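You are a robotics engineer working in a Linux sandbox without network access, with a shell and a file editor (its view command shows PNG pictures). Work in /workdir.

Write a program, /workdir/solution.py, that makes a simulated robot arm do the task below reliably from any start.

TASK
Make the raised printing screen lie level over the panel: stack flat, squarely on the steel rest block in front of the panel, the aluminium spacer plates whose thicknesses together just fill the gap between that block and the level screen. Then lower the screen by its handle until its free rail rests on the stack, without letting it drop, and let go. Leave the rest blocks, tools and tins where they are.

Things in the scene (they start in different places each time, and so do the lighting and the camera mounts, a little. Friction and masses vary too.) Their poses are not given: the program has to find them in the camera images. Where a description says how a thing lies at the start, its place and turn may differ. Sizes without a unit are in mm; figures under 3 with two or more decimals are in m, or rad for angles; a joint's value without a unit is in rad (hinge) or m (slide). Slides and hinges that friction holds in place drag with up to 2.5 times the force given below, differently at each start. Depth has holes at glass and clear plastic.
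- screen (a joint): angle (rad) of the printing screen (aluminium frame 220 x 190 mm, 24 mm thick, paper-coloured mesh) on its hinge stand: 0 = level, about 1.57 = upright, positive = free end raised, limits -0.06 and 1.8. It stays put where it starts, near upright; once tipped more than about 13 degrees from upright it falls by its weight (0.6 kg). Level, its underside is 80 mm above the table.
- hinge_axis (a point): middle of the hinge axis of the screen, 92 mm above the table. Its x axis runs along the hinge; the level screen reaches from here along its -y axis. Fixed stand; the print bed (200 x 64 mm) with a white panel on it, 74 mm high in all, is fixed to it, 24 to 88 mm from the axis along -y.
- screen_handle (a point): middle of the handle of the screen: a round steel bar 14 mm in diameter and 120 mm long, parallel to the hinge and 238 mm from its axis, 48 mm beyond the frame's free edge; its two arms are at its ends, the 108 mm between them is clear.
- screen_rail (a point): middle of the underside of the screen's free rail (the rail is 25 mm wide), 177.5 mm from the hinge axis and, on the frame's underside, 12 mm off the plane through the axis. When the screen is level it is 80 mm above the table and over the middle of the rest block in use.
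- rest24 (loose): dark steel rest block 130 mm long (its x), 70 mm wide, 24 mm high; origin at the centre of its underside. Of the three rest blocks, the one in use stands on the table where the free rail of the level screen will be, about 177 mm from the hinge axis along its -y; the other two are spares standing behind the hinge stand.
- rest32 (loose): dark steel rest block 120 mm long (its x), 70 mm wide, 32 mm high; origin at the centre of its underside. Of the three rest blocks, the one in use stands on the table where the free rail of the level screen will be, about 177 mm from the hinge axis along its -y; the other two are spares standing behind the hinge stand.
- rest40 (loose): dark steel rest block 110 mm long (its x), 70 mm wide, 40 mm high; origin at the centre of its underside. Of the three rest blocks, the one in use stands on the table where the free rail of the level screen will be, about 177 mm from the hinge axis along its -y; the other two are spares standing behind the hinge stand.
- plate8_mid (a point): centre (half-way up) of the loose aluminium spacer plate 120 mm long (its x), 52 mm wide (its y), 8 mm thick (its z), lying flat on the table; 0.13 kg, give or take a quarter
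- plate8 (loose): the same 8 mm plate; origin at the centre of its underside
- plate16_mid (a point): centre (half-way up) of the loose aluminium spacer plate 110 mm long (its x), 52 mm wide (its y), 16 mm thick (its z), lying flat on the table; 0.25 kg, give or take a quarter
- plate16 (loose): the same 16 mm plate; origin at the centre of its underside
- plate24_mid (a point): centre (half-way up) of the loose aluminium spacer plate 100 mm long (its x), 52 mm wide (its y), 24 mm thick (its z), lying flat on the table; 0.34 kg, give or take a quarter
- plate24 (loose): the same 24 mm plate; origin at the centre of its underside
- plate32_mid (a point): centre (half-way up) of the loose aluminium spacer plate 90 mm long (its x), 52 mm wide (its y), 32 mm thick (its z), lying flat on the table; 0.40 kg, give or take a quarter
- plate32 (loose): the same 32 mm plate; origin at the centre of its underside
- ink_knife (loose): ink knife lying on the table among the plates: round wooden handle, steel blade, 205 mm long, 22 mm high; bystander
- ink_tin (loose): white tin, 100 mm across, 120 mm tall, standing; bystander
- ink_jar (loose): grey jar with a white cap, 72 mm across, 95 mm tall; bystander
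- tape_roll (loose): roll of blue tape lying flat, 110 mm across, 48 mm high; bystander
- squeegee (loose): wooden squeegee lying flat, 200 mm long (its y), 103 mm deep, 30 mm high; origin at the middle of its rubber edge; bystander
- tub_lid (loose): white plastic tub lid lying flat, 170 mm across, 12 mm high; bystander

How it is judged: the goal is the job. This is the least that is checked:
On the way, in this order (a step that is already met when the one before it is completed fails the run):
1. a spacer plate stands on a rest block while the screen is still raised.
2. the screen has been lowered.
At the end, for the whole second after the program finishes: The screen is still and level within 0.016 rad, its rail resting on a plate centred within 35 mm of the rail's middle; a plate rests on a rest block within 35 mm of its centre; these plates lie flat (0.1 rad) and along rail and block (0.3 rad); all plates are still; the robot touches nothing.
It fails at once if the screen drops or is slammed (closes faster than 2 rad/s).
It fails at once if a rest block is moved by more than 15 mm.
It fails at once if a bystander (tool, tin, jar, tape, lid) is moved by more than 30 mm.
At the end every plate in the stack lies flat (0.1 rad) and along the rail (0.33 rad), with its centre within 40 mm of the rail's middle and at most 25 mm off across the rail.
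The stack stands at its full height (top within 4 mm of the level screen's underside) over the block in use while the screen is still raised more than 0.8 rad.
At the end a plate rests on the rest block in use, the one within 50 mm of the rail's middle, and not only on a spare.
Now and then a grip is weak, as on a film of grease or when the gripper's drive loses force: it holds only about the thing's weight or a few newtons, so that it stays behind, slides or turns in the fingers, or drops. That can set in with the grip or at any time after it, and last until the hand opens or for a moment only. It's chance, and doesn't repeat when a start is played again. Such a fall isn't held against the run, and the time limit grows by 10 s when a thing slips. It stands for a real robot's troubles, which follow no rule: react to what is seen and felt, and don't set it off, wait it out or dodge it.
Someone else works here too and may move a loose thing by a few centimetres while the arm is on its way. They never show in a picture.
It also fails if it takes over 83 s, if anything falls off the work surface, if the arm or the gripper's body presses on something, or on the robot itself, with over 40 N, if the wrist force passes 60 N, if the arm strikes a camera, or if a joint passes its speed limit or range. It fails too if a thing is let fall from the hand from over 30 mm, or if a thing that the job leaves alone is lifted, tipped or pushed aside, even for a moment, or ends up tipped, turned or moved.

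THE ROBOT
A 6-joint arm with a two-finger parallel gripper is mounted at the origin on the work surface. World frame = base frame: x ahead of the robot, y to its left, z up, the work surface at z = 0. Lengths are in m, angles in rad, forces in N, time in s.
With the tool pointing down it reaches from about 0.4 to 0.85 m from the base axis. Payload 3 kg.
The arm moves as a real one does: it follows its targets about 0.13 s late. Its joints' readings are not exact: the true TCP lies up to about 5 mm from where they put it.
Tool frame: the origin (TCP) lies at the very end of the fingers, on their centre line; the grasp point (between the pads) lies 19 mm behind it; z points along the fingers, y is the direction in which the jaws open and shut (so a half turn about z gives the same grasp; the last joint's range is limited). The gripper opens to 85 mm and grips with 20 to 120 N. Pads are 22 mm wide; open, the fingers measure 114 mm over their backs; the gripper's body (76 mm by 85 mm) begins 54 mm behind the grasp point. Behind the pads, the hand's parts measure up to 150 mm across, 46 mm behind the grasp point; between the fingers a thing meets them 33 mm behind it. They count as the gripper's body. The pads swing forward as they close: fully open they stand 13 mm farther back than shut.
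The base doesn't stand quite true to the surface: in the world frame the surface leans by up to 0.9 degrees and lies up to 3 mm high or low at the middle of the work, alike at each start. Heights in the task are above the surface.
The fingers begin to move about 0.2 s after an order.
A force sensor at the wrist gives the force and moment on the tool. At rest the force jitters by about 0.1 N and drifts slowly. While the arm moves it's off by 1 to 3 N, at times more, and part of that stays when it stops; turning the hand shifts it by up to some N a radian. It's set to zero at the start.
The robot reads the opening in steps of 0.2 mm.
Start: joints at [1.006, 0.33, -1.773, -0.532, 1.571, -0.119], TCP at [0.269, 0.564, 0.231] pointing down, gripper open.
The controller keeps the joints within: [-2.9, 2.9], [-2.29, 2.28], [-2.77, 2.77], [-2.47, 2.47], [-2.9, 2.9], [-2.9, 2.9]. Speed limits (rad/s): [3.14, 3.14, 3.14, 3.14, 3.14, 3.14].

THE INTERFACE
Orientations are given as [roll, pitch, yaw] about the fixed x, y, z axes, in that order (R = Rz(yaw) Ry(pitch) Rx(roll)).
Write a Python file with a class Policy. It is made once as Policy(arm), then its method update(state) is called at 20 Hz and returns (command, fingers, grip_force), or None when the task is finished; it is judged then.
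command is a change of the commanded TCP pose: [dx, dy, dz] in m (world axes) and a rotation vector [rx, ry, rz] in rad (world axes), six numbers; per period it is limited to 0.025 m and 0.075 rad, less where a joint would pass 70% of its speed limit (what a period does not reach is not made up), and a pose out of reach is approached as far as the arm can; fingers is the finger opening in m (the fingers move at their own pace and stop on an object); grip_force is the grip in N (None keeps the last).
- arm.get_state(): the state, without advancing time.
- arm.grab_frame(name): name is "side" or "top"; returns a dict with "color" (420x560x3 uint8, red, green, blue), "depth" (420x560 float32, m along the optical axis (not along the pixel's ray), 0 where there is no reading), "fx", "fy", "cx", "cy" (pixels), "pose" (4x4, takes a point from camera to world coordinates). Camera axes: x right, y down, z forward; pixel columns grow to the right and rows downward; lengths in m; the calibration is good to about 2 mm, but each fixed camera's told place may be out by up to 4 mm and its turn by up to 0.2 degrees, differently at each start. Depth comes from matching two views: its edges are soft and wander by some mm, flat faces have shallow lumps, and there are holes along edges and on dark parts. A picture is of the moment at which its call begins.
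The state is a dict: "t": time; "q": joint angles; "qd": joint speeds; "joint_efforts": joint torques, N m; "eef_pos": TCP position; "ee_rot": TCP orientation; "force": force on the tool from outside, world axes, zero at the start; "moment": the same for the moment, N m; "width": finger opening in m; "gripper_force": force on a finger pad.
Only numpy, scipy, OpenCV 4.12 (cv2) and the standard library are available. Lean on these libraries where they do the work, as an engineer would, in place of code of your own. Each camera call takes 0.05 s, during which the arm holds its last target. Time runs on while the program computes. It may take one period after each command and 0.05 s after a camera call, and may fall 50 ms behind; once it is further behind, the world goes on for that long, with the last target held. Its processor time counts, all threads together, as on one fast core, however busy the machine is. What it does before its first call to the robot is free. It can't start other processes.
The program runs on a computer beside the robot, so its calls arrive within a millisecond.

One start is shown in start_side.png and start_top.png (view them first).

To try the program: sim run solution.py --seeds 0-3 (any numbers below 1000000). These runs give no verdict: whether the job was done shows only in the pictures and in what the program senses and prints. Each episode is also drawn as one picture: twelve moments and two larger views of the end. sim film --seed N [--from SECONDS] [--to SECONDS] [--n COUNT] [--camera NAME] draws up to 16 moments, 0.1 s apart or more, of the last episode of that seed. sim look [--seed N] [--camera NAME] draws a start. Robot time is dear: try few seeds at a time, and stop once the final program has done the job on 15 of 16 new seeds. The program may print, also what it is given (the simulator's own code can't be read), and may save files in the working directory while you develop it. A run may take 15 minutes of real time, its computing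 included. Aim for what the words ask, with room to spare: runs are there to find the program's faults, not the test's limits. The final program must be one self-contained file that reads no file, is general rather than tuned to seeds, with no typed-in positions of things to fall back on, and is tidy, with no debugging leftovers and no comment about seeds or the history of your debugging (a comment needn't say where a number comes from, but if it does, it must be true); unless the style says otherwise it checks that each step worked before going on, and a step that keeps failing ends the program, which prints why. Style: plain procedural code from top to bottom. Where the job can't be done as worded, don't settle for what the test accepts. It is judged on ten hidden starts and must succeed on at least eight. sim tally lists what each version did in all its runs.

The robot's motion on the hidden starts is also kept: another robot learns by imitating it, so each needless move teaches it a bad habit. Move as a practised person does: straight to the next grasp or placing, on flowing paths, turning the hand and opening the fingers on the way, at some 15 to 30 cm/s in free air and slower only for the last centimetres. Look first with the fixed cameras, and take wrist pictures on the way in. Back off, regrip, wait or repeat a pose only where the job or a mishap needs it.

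View /workdir/start_side.png

View /workdir/start_top.png

```bash
cd /workdir; ls -la; sim --help; sim run --help; sim look --help; sim film --help; nproc; python3 -c "import numpy,scipy,cv2;print(numpy.__version__,scipy.__version__)"; python3 -c "import matplotlib"
```

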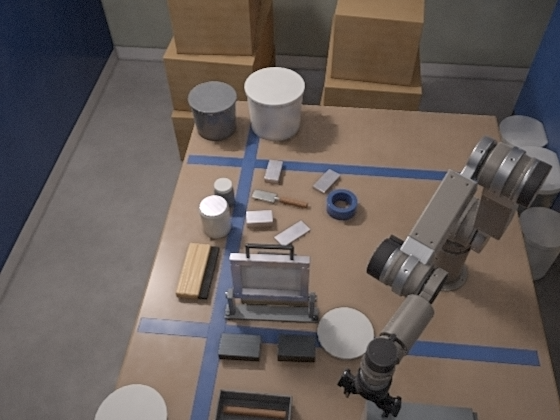

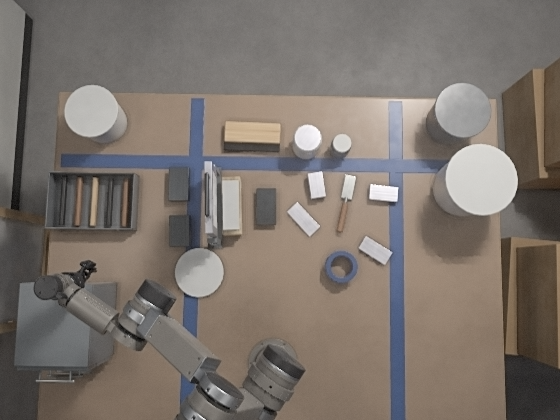

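```text
total 612
drwxr-xr-x  3 agent agent   4096 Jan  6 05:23 .
drwxr-xr-x 23 root  root    4096 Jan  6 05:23 ..
drwxr-xr-x  2 agent agent   4096 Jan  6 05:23 pics
-rw-r--r--  1 agent agent 318153 Jan  1  1970 start_side.png
-rw-r--r--  1 agent agent 291733 Jan  1  1970 start_top.png
usage: sim [-h] {run,look,film,tally} ...

positional arguments:
  {run,look,film,tally}

options:
  -h, --help            show this help message and exit
usage: sim run [-h] [--seeds SEEDS] [--film] program

positional arguments:
  program

options:
  -h, --help     show this help message and exit
  --seeds SEEDS
  --film
usage: sim look [-h] [--seed SEED] [--camera CAMERA]

options:
  -h, --help       show this help message and exit
  --seed SEED
  --camera CAMERA
usage: sim film [-h] [--seed SEED] [--from START] [--to STOP] [--n N]
                [--camera CAMERA]

options:
  -h, --help       show this help message and exit
  --seed SEED
  --from START
  --to STOP
  --n N
  --camera CAMERA
4
2.3.5 1.16.1
Traceback (most recent call last):
  File "<string>", line 1, in <module>
    import matplotlib
ModuleNotFoundError: No module named 'matplotlib'
```

```bash
cd /workdir; mkdir -p data; cat > cap.py <<'E'
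import numpy as np, pickle, time, os
class Policy:
    def __init__(s, arm):
        s.arm=arm
    def update(s, st):
        fr={n:[s.arm.grab_frame(n) for i in range(3)] for n in ("top","side")}
        k=len(os.listdir('/workdir/data'))
        pickle.dump((fr,st),open('/workdir/data/c_%d_%d.pkl'%(time.time()*1000,os.getpid()),'wb'))
        print(st)
        for n in fr: print({k:v for k,v in fr[n][0].items() if k not in('color','depth')})
        return None
E
time sim run cap.py --seeds 0-1; ls -la data pics; sim tally
```

```text
seed 0: ran (1.6 s)
  peaks (forces smoothed over 0.04 s; joint_speed as a share of its limit): {'wrist_N': 0.02, 'joint_speed': 0.0}
  printed:
    {'t': 0.0, 'q': array([ 1.00591231,  0.33037052, -1.77323714, -0.53166133,  1.57079864,
           -0.11906296]), 'qd': array([ 0.00141035, -0.0010266 , -0.00243512, -0.00136395, -0.00227548,
           -0.00024574]), 'joint_efforts': array([ 8.30534697e-02, -4.90804067e+01,  2.82718367e+01, -5.67386807e+00,
            2.15245526e-03,  8.16845331e-03]), 'eef_pos': array([0.2694218 , 0.56369844, 0.2307574 ]), 'ee_rot': array([-3.14145376e+00,  1.14158136e-03,  1.12497535e+00]), 'force': array([0., 0., 0.]), 'moment': array([-2.87080981e-05, -4.03932112e-04,  2.44342735e-04]), 'gripper_force': 0.0, 'width': 0.08537700000000001}
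    {'fx': 515.2032030188526, 'fy': 515.2032030188526, 'cx': 283.39403201415416, 'cy': 209.79571428345972, 'pose': array([[-0.00589897, -0.99378154,  0.11119109,  0.33792064],
           [-0.99989881,  0.00442251, -0.01352054, -0.00627875],
           [ 0.01294472, -0.11125959, -0.99370707,  1.82734013],
           [ 0.        ,  0.        ,  0.        ,  1.        ]])}
    {'fx': 545.7958735358835, 'fy': 545.7958735358835, 'cx': 288.00468780653307, 'cy': 214.8306814921349, 'pose': array([[-0.99097846, -0.1122476 ,  0.07322689,  0.39648056],
           [-0.1329733 ,  0.75529539, -0.64175305,  1.05577449],
           [ 0.01672731, -0.64570067, -0.76340739,  1.48938167],
           [ 0.        ,  0.        ,  0.        ,  1.        ]])}
seed 1: ran (1.6 s)
  peaks (forces smoothed over 0.04 s; joint_speed as a share of its limit): {'wrist_N': 0.02, 'joint_speed': 0.0}
  printed:
    {'t': 0.0, 'q': array([ 1.00594161,  0.33039737, -1.77327799, -0.53169049,  1.57080691,
           -0.11898548]), 'qd': array([-0.00068338,  0.00044934, -0.00198857, -0.00022985,  0.00355073,
            0.00239608]), 'joint_efforts': array([ 8.74802939e-02, -4.91071757e+01,  2.82819403e+01, -5.67083645e+00,
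            2.47105661e-02,  1.90129619e-02]), 'eef_pos': array([0.26939814, 0.56369856, 0.23072696]), 'ee_rot': array([-3.14144106e+00,  1.17887744e-03,  1.12492717e+00]), 'force': array([0., 0., 0.]), 'moment': array([0.0046818 , 0.00312102, 0.00176415]), 'gripper_force': 0.0, 'width': 0.08537700000000001}
    {'fx': 515.2032030188526, 'fy': 515.2032030188526, 'cx': 283.39403201415416, 'cy': 209.79571428345972, 'pose': array([[-0.02012219, -0.99290235,  0.11721785,  0.32294508],
           [-0.9997585 ,  0.01894674, -0.01113374,  0.00380934],
           [ 0.00883382, -0.11741358, -0.99304381,  1.8499062 ],
           [ 0.        ,  0.        ,  0.        ,  1.        ]])}
    {'fx': 545.7958735358835, 'fy': 545.7958735358835, 'cx': 288.00468780653307, 'cy': 214.8306814921349, 'pose': array([[-0.99509753, -0.06859585,  0.07124271,  0.39602694],
           [-0.09833654,  0.76296113, -0.63892115,  1.07047991],
           [-0.01052808, -0.64279461, -0.76596622,  1.5033859 ],
           [ 0.        ,  0.        ,  0.        ,  1.        ]])}
2 run
data:
total 19312
drwxr-xr-x 2 agent agent    4096 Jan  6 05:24 .
drwxr-xr-x 4 agent agent    4096 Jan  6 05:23 ..
-rw-r--r-- 1 agent agent 9881062 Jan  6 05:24 c_1799213041701_869.pkl
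-rw-r--r-- 1 agent agent 9881062 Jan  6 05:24 c_1799213041784_870.pkl

pics:
total 8
drwxr-xr-x 2 agent agent 4096 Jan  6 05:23 .
drwxr-xr-x 4 agent agent 4096 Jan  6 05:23 ..
version 1, cap.py: 2 runs, on seeds 0-1; peak wrist force 0 N, highest fall 0 mm, largest shift of a thing to be left alone 0 mm
The program as it stands hasn't run.

real	0m3.911s
user	0m0.016s
sys	0m0.012s
```

```bash
cd /workdir; cat > cap.py <<'E'
import numpy as np, pickle, time, os
class Policy:
    def __init__(s, arm):
        s.arm=arm
    def update(s, st):
        fr={n:[s.arm.grab_frame(n) for i in range(3)] for n in ("top","side")}
        name='c_%d_%d.pkl'%(time.time()*1000,os.getpid())
        pickle.dump((fr,st),open('/workdir/data/'+name,'wb'))
        print(name)
        return None
E
sim run cap.py --seeds 2-9 > cap.log; 
python3 - <<'E'
import re,os,pickle,glob
t=open('cap.log').read()
for s,n in re.findall(r'seed (\d+):.*?(c_\d+_\d+.pkl)',t,re.S): os.rename('data/'+n,'data/s%s.pkl'%s)
for f in glob.glob('data/c_*'):
    fr,_=pickle.load(open(f,'rb')); os.rename(f,'data/s%d.pkl'%(0 if fr['top'][0]['pose'][2,3]<1.84 else 1))
import cv2,numpy as np
ims=[]
for s in range(10):
    fr,_=pickle.load(open('data/s%d.pkl'%s,'rb'))
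    ims.append(fr['top'][0]['color'][60:360,100:500,::-1])
cv2.imwrite('m.png',np.vstack([np.hstack(ims[i:i+4]) for i in (0,4)]+[np.hstack(ims[8:]+ims[:2])]))
E
ls data; sim look --seed 0
```

View /workdir/m.png

```text
s0.pkl
s1.pkl
s2.pkl
s3.pkl
s4.pkl
s5.pkl
s6.pkl
s7.pkl
s8.pkl
s9.pkl
picture: /workdir/pics/look_1.png
```

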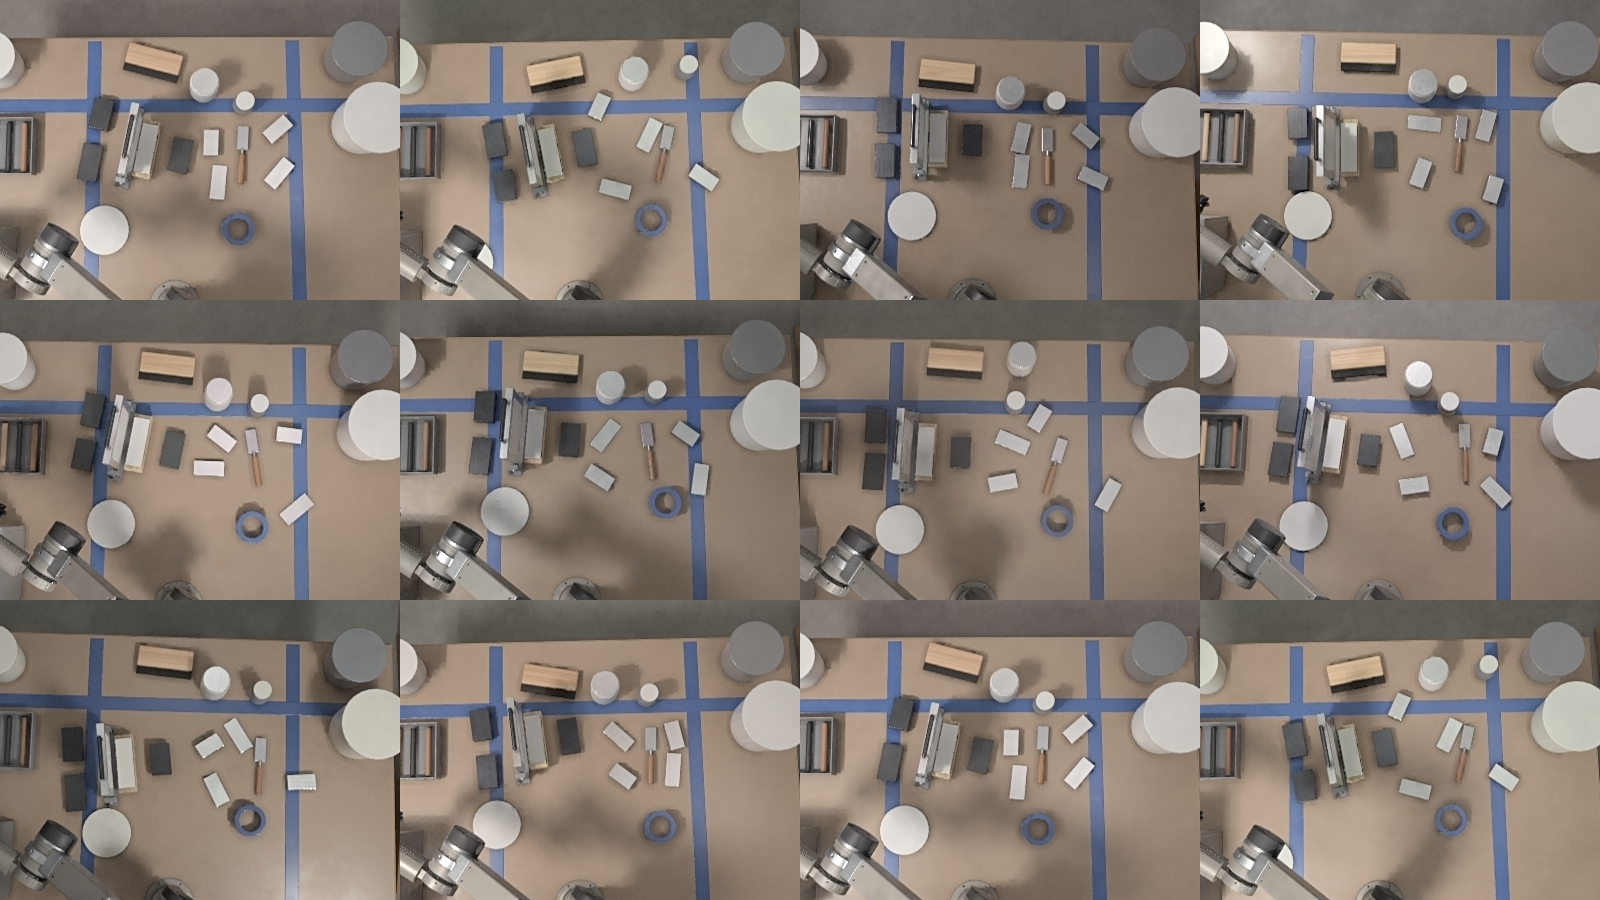

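```bash
cd /workdir; cat > view.py <<'E'
import pickle,numpy as np,cv2,sys
def cloud(f):
    d=f['depth'];v,u=np.indices(d.shape)
    P=np.stack([(u-f['cx'])/f['fx']*d,(v-f['cy'])/f['fy']*d,d],-1)
    P=P@f['pose'][:3,:3].T+f['pose'][:3,3]
    P[d==0]=np.nan
    return P
if __name__=='__main__':
    s=int(sys.argv[1])
    fr,_=pickle.load(open('data/s%d.pkl'%s,'rb'))
    rows=[]
    for n,sl in (('top',np.s_[110:300,160:430]),('side',np.s_[150:380,140:410])):
        f=fr[n][0];P=cloud(f)
        h=np.clip((P[...,2]+.01)/.08,0,1)
        c=cv2.applyColorMap((np.nan_to_num(h)*255).astype('u1'),cv2.COLORMAP_TURBO);c[np.isnan(h)]=0
        rows.append(cv2.resize(np.hstack([f['color'][...,::-1][sl],c[sl]]),None,fx=3.5,fy=3.5,interpolation=cv2.INTER_NEAREST))
        a,b=fr[n][0]['depth'][sl],fr[n][1]['depth'][sl];m=(a>0)&(b>0)
        print(n,np.std((a-b)[m])/1.41,np.median(abs(a-b)[m]),np.std(fr[n][0]['color'][sl]*1.-fr[n][1]['color'][sl]))
    cv2.imwrite('m.png',np.vstack(rows))
E
python3 view.py 0
```

View /workdir/m.png

View /workdir/pics/look_1.png

```text
top 0.0057858187 0.0051198006 1.8673729754331114
side 0.007001088 0.005338192 2.320580649952992
```

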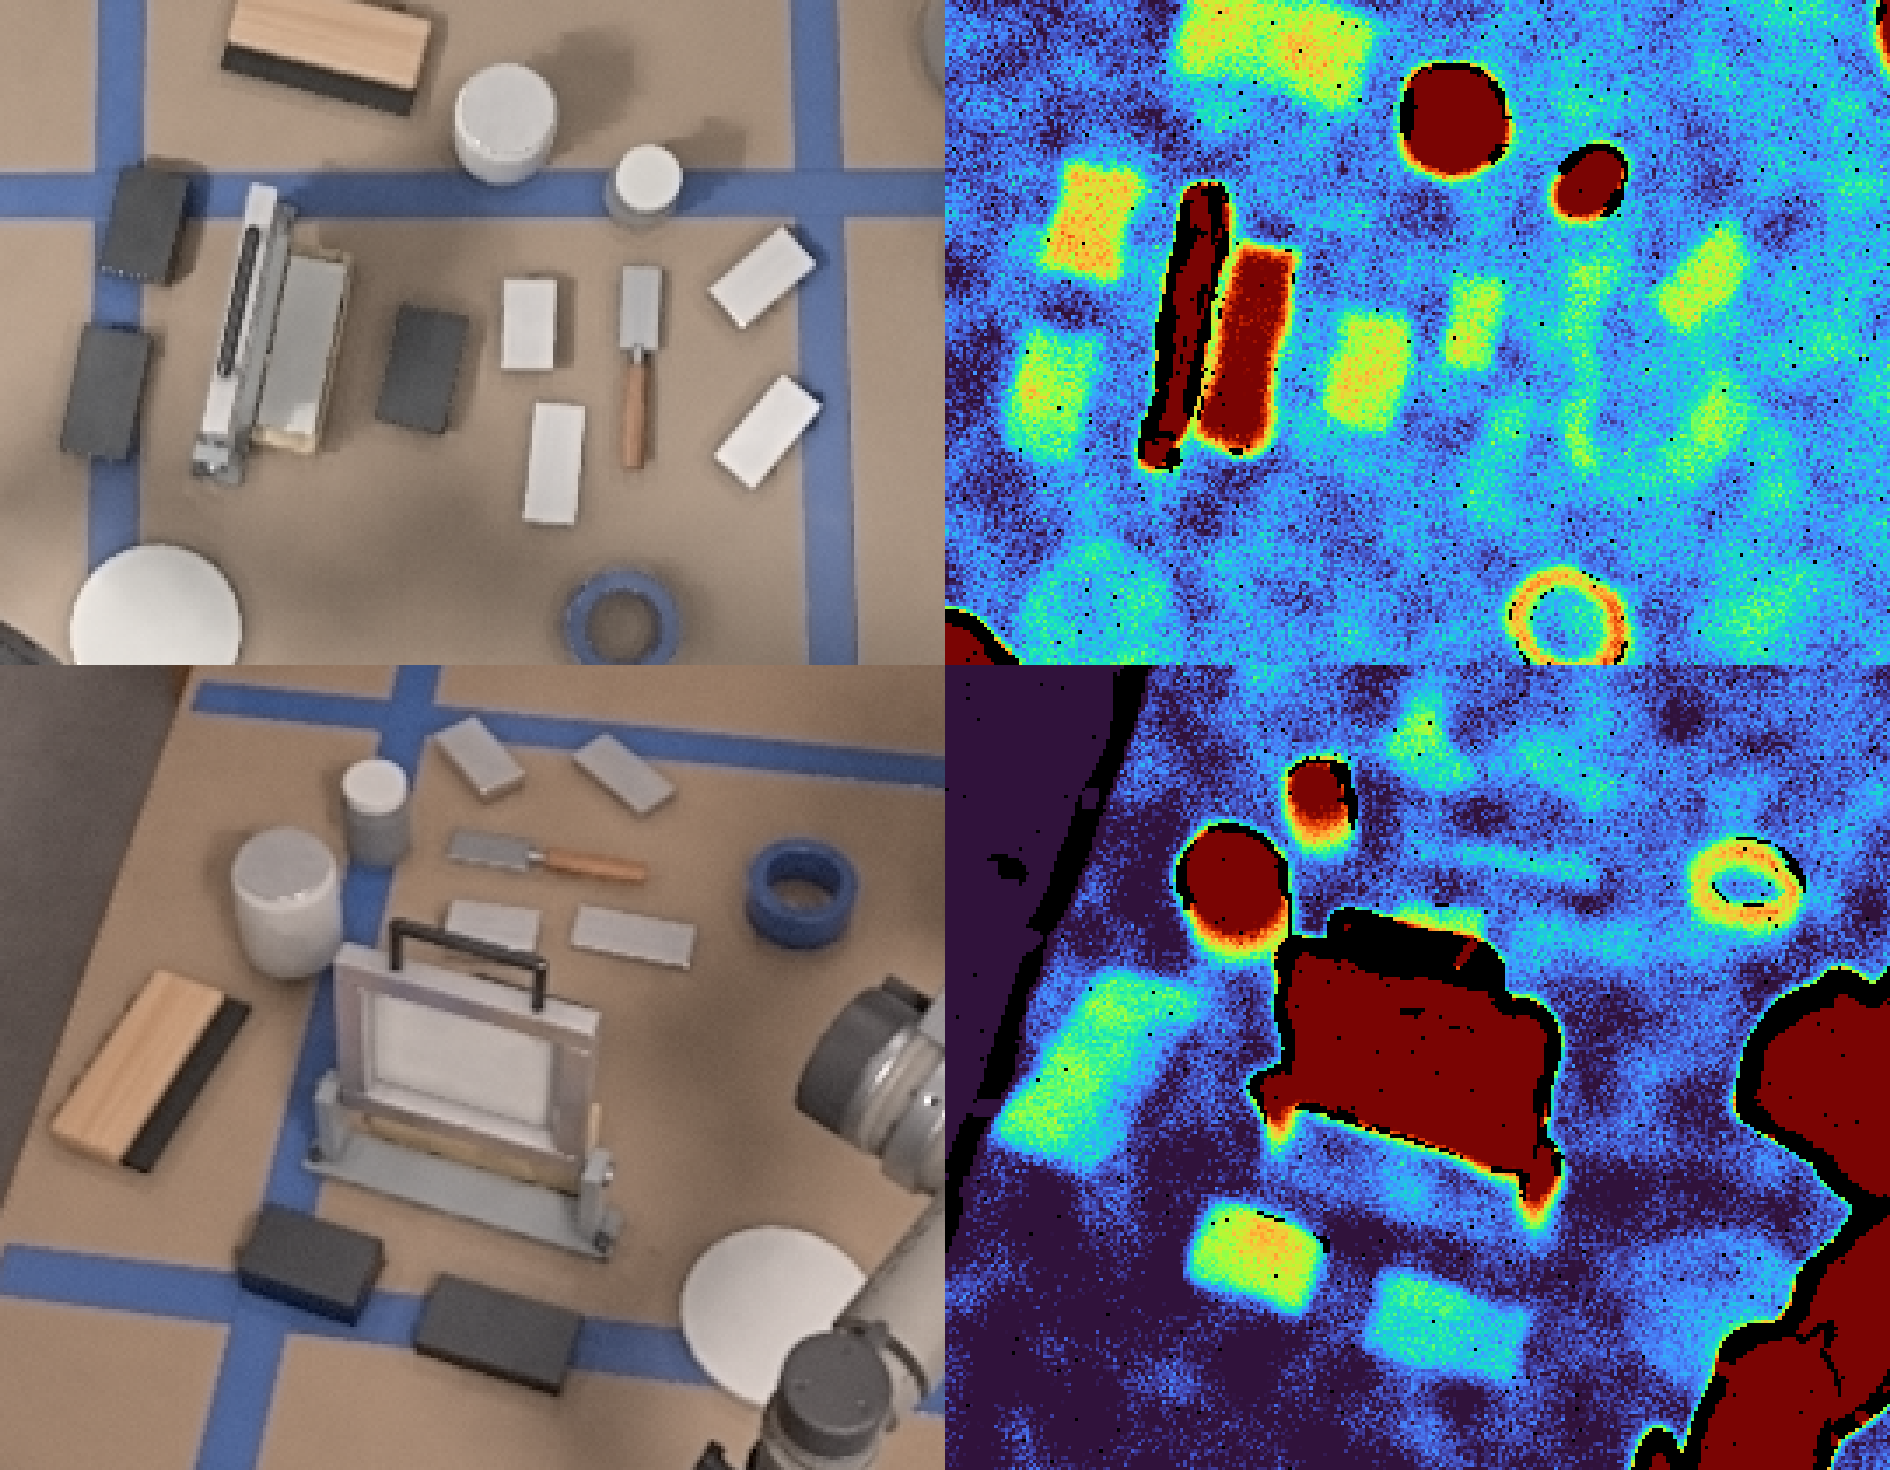

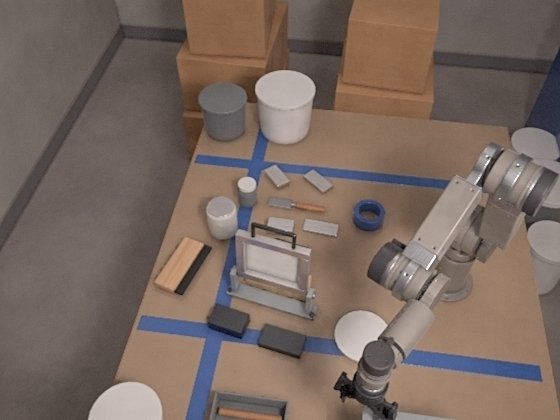

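```bash
cd /workdir; python3 - <<'E'
import pickle,numpy as np,cv2
for n,sl,out in (('top',np.s_[140:265,155:305],'m.png'),('side',np.s_[210:345,200:350],'m2.png')):
    ims=[]
    for s in range(10):
        fr,_=pickle.load(open('data/s%d.pkl'%s,'rb'))
        im=np.mean([f['color'] for f in fr[n]],0).astype('u1')[...,::-1]
        ims.append(cv2.resize(im[sl],None,fx=3.3,fy=3.3,interpolation=cv2.INTER_CUBIC))
    cv2.imwrite(out,np.vstack([np.hstack(ims[i:i+4]) for i in (0,4)]+[np.hstack(ims[8:]+ims[:2])]))
E
```

View /workdir/m.png

View /workdir/m2.png

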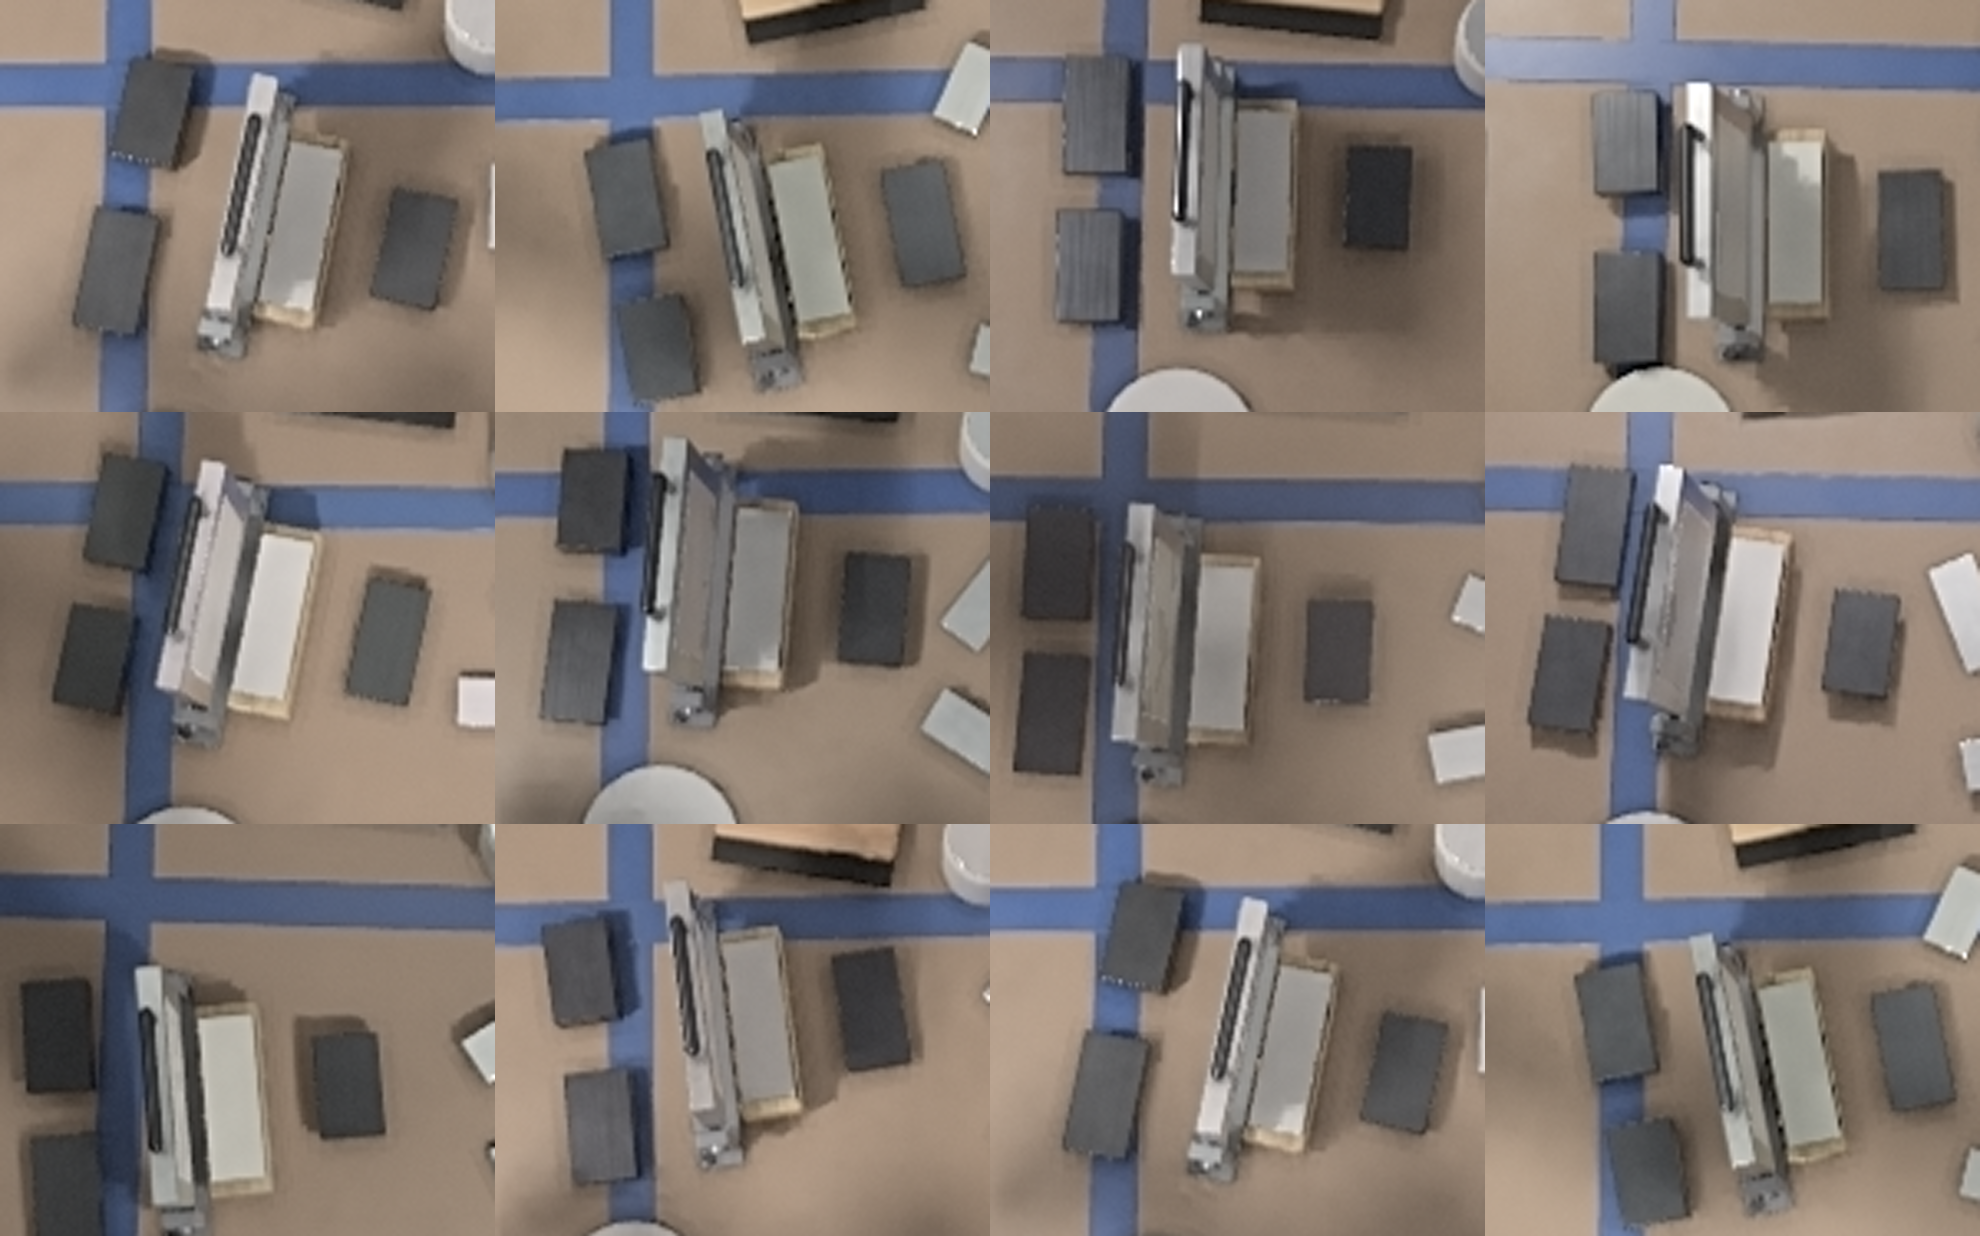

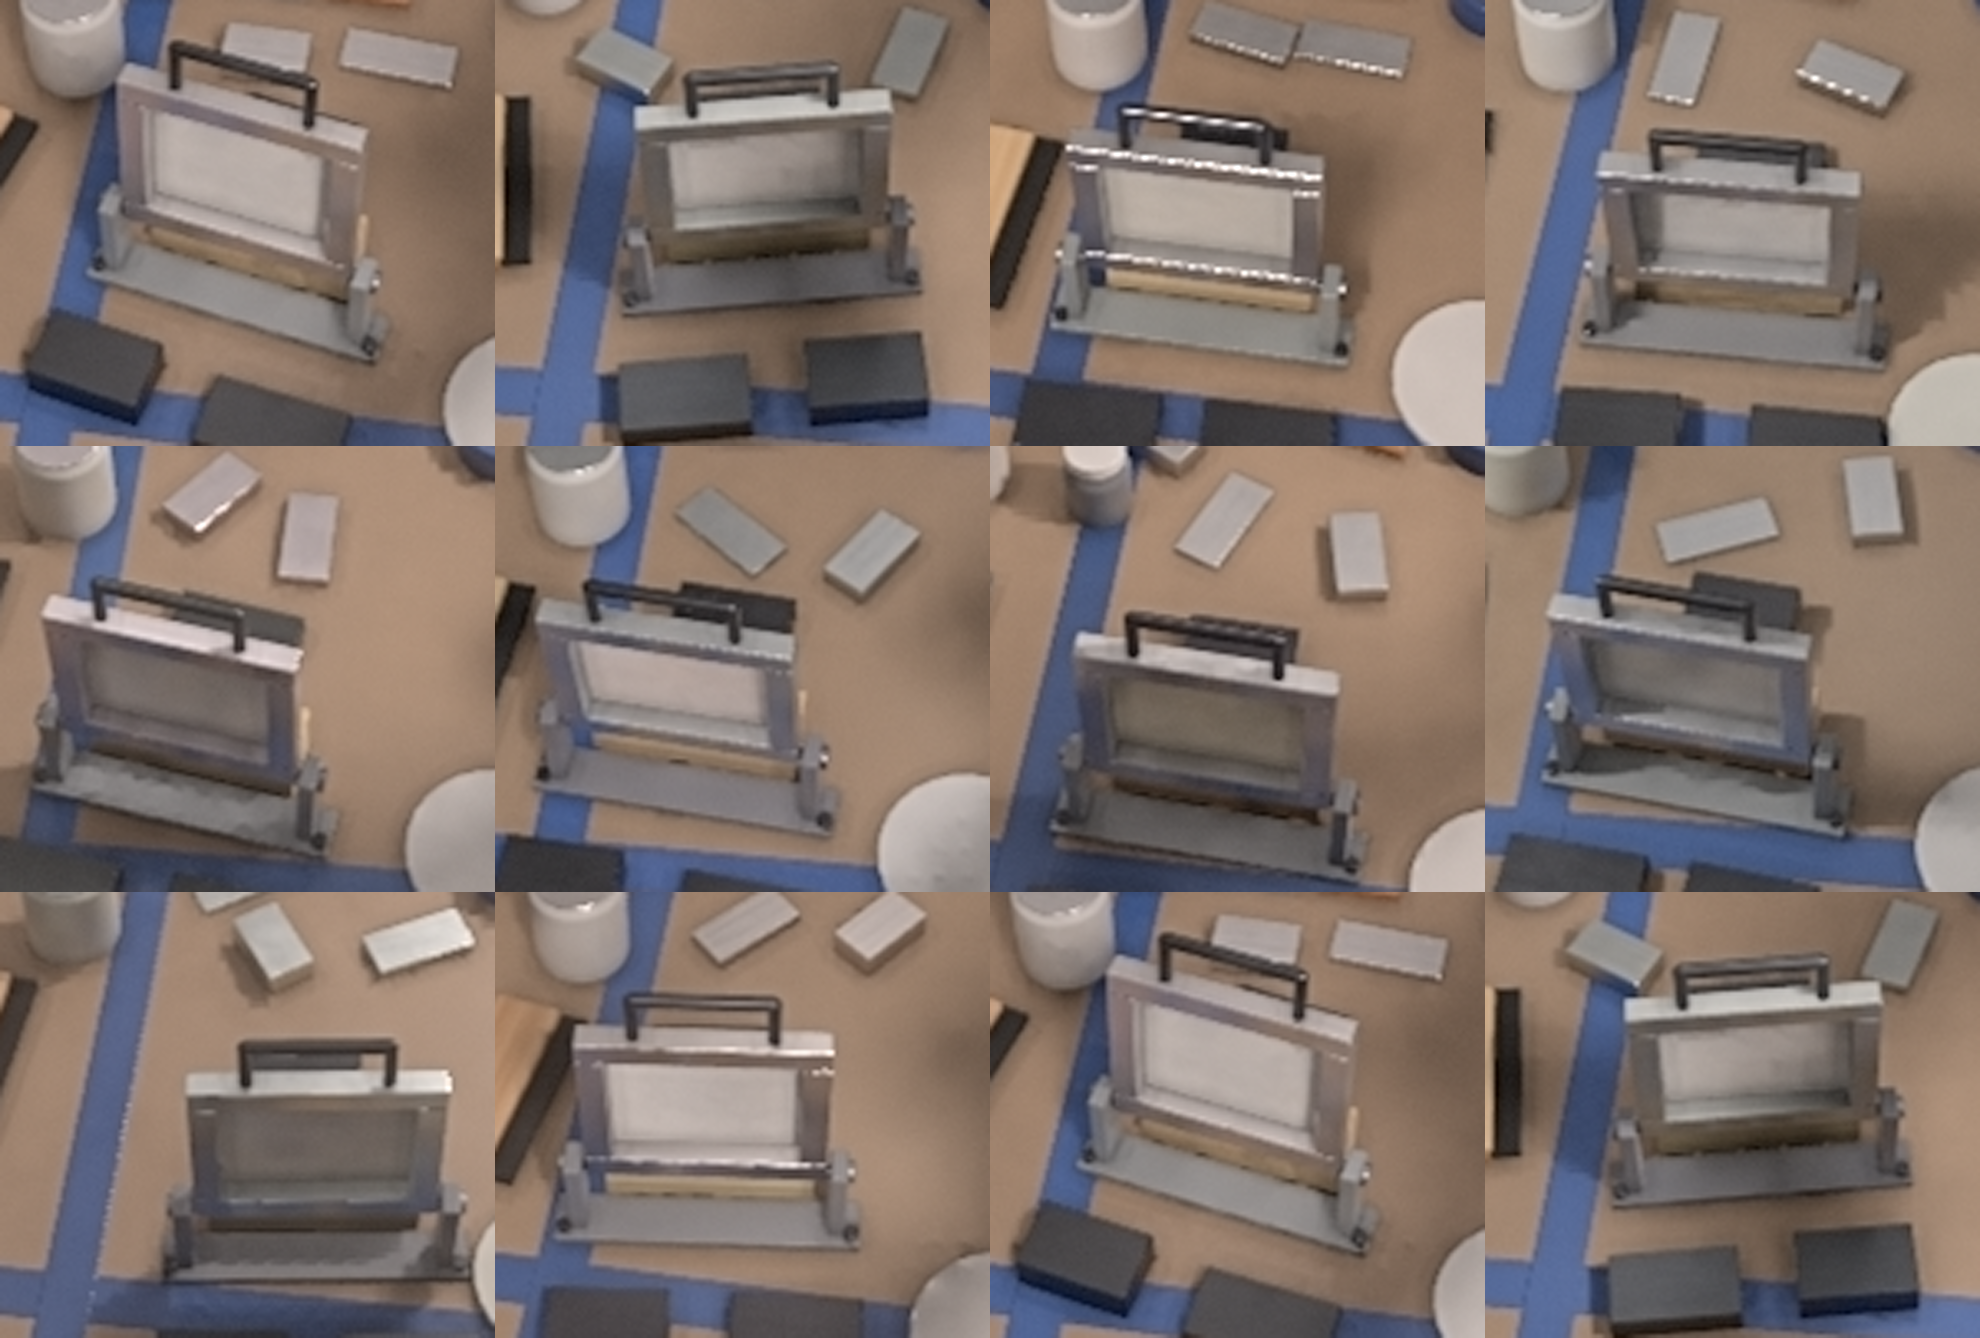

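```bash
cd /workdir; python3 - <<'E'
import pickle,numpy as np,cv2
from view import cloud
np.set_printoptions(precision=2,suppress=True)
ims=[];res={'top':[],'side':[]}
for s in range(10):
    fr,_=pickle.load(open('data/s%d.pkl'%s,'rb'))
    out=[]
    for n in ('top','side'):
        f=fr[n][0];P=cloud(f);c=f['color'].astype('f4')
        g=(c[...,0]-c[...,2])/(c.sum(-1)+10)*3
        m=(abs(P[...,2])<.03)&(P[...,0]>0)&(P[...,0]<.9)&(abs(P[...,1])<.7)&(g>.15)
        Q=P[m];A=np.c_[Q[:,0]-.55,Q[:,1],np.ones(len(Q))];k=np.ones(len(Q),bool)
        for i in range(4):
            p=np.linalg.lstsq(A[k],Q[k,2],rcond=None)[0];r=Q[:,2]-A@p;k=abs(r)<.014
        out+=list(p*1000);res[n].append(p*1000)
        if s in(1,2,6,8):
            sl=np.s_[110:280,240:430] if n=='top' else np.s_[130:300,190:380]
            ims.append(cv2.resize(np.hstack([c[...,::-1][sl].astype('u1'),cv2.applyColorMap(np.clip(128+g*200,0,255).astype('u1'),cv2.COLORMAP_TURBO)[sl]]),None,fx=2.5,fy=2.5,interpolation=cv2.INTER_NEAREST))
    print(s,np.array(out))
for n in res: print(np.mean(res[n],0),np.std(res[n],0))
cv2.imwrite('m.png',np.vstack([np.hstack(ims[i:i+2]) for i in range(0,8,2)]))
E
```

View /workdir/m.png

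```text
0 [ -1.63  -9.26   4.14  -6.55 -10.41  -5.28]
1 [ -3.2   -8.68   2.18  -3.83 -11.42   5.43]
2 [-0.18 -9.92  1.75  1.16 -9.25  6.24]
3 [ -3.32 -11.85  13.95  -3.35 -17.12   2.05]
4 [ -0.47 -11.15  12.39  -4.35  -8.76  -4.28]
5 [ -3.57  -9.5    3.59  -0.62 -10.84  -1.06]
6 [ -0.92 -15.58  -4.35   3.34 -12.15  -0.22]
7 [  0.09 -11.44   7.14  -1.06 -10.85  -3.26]
8 [ -0.86 -12.13  -0.54  -2.65 -12.77   8.27]
9 [  0.45 -11.64  -5.42  -2.3   -9.43   3.57]
[ -1.36 -11.11   3.48] [1.42 1.88 6.03]
[ -2.02 -11.3    1.14] [2.7  2.28 4.46]
```

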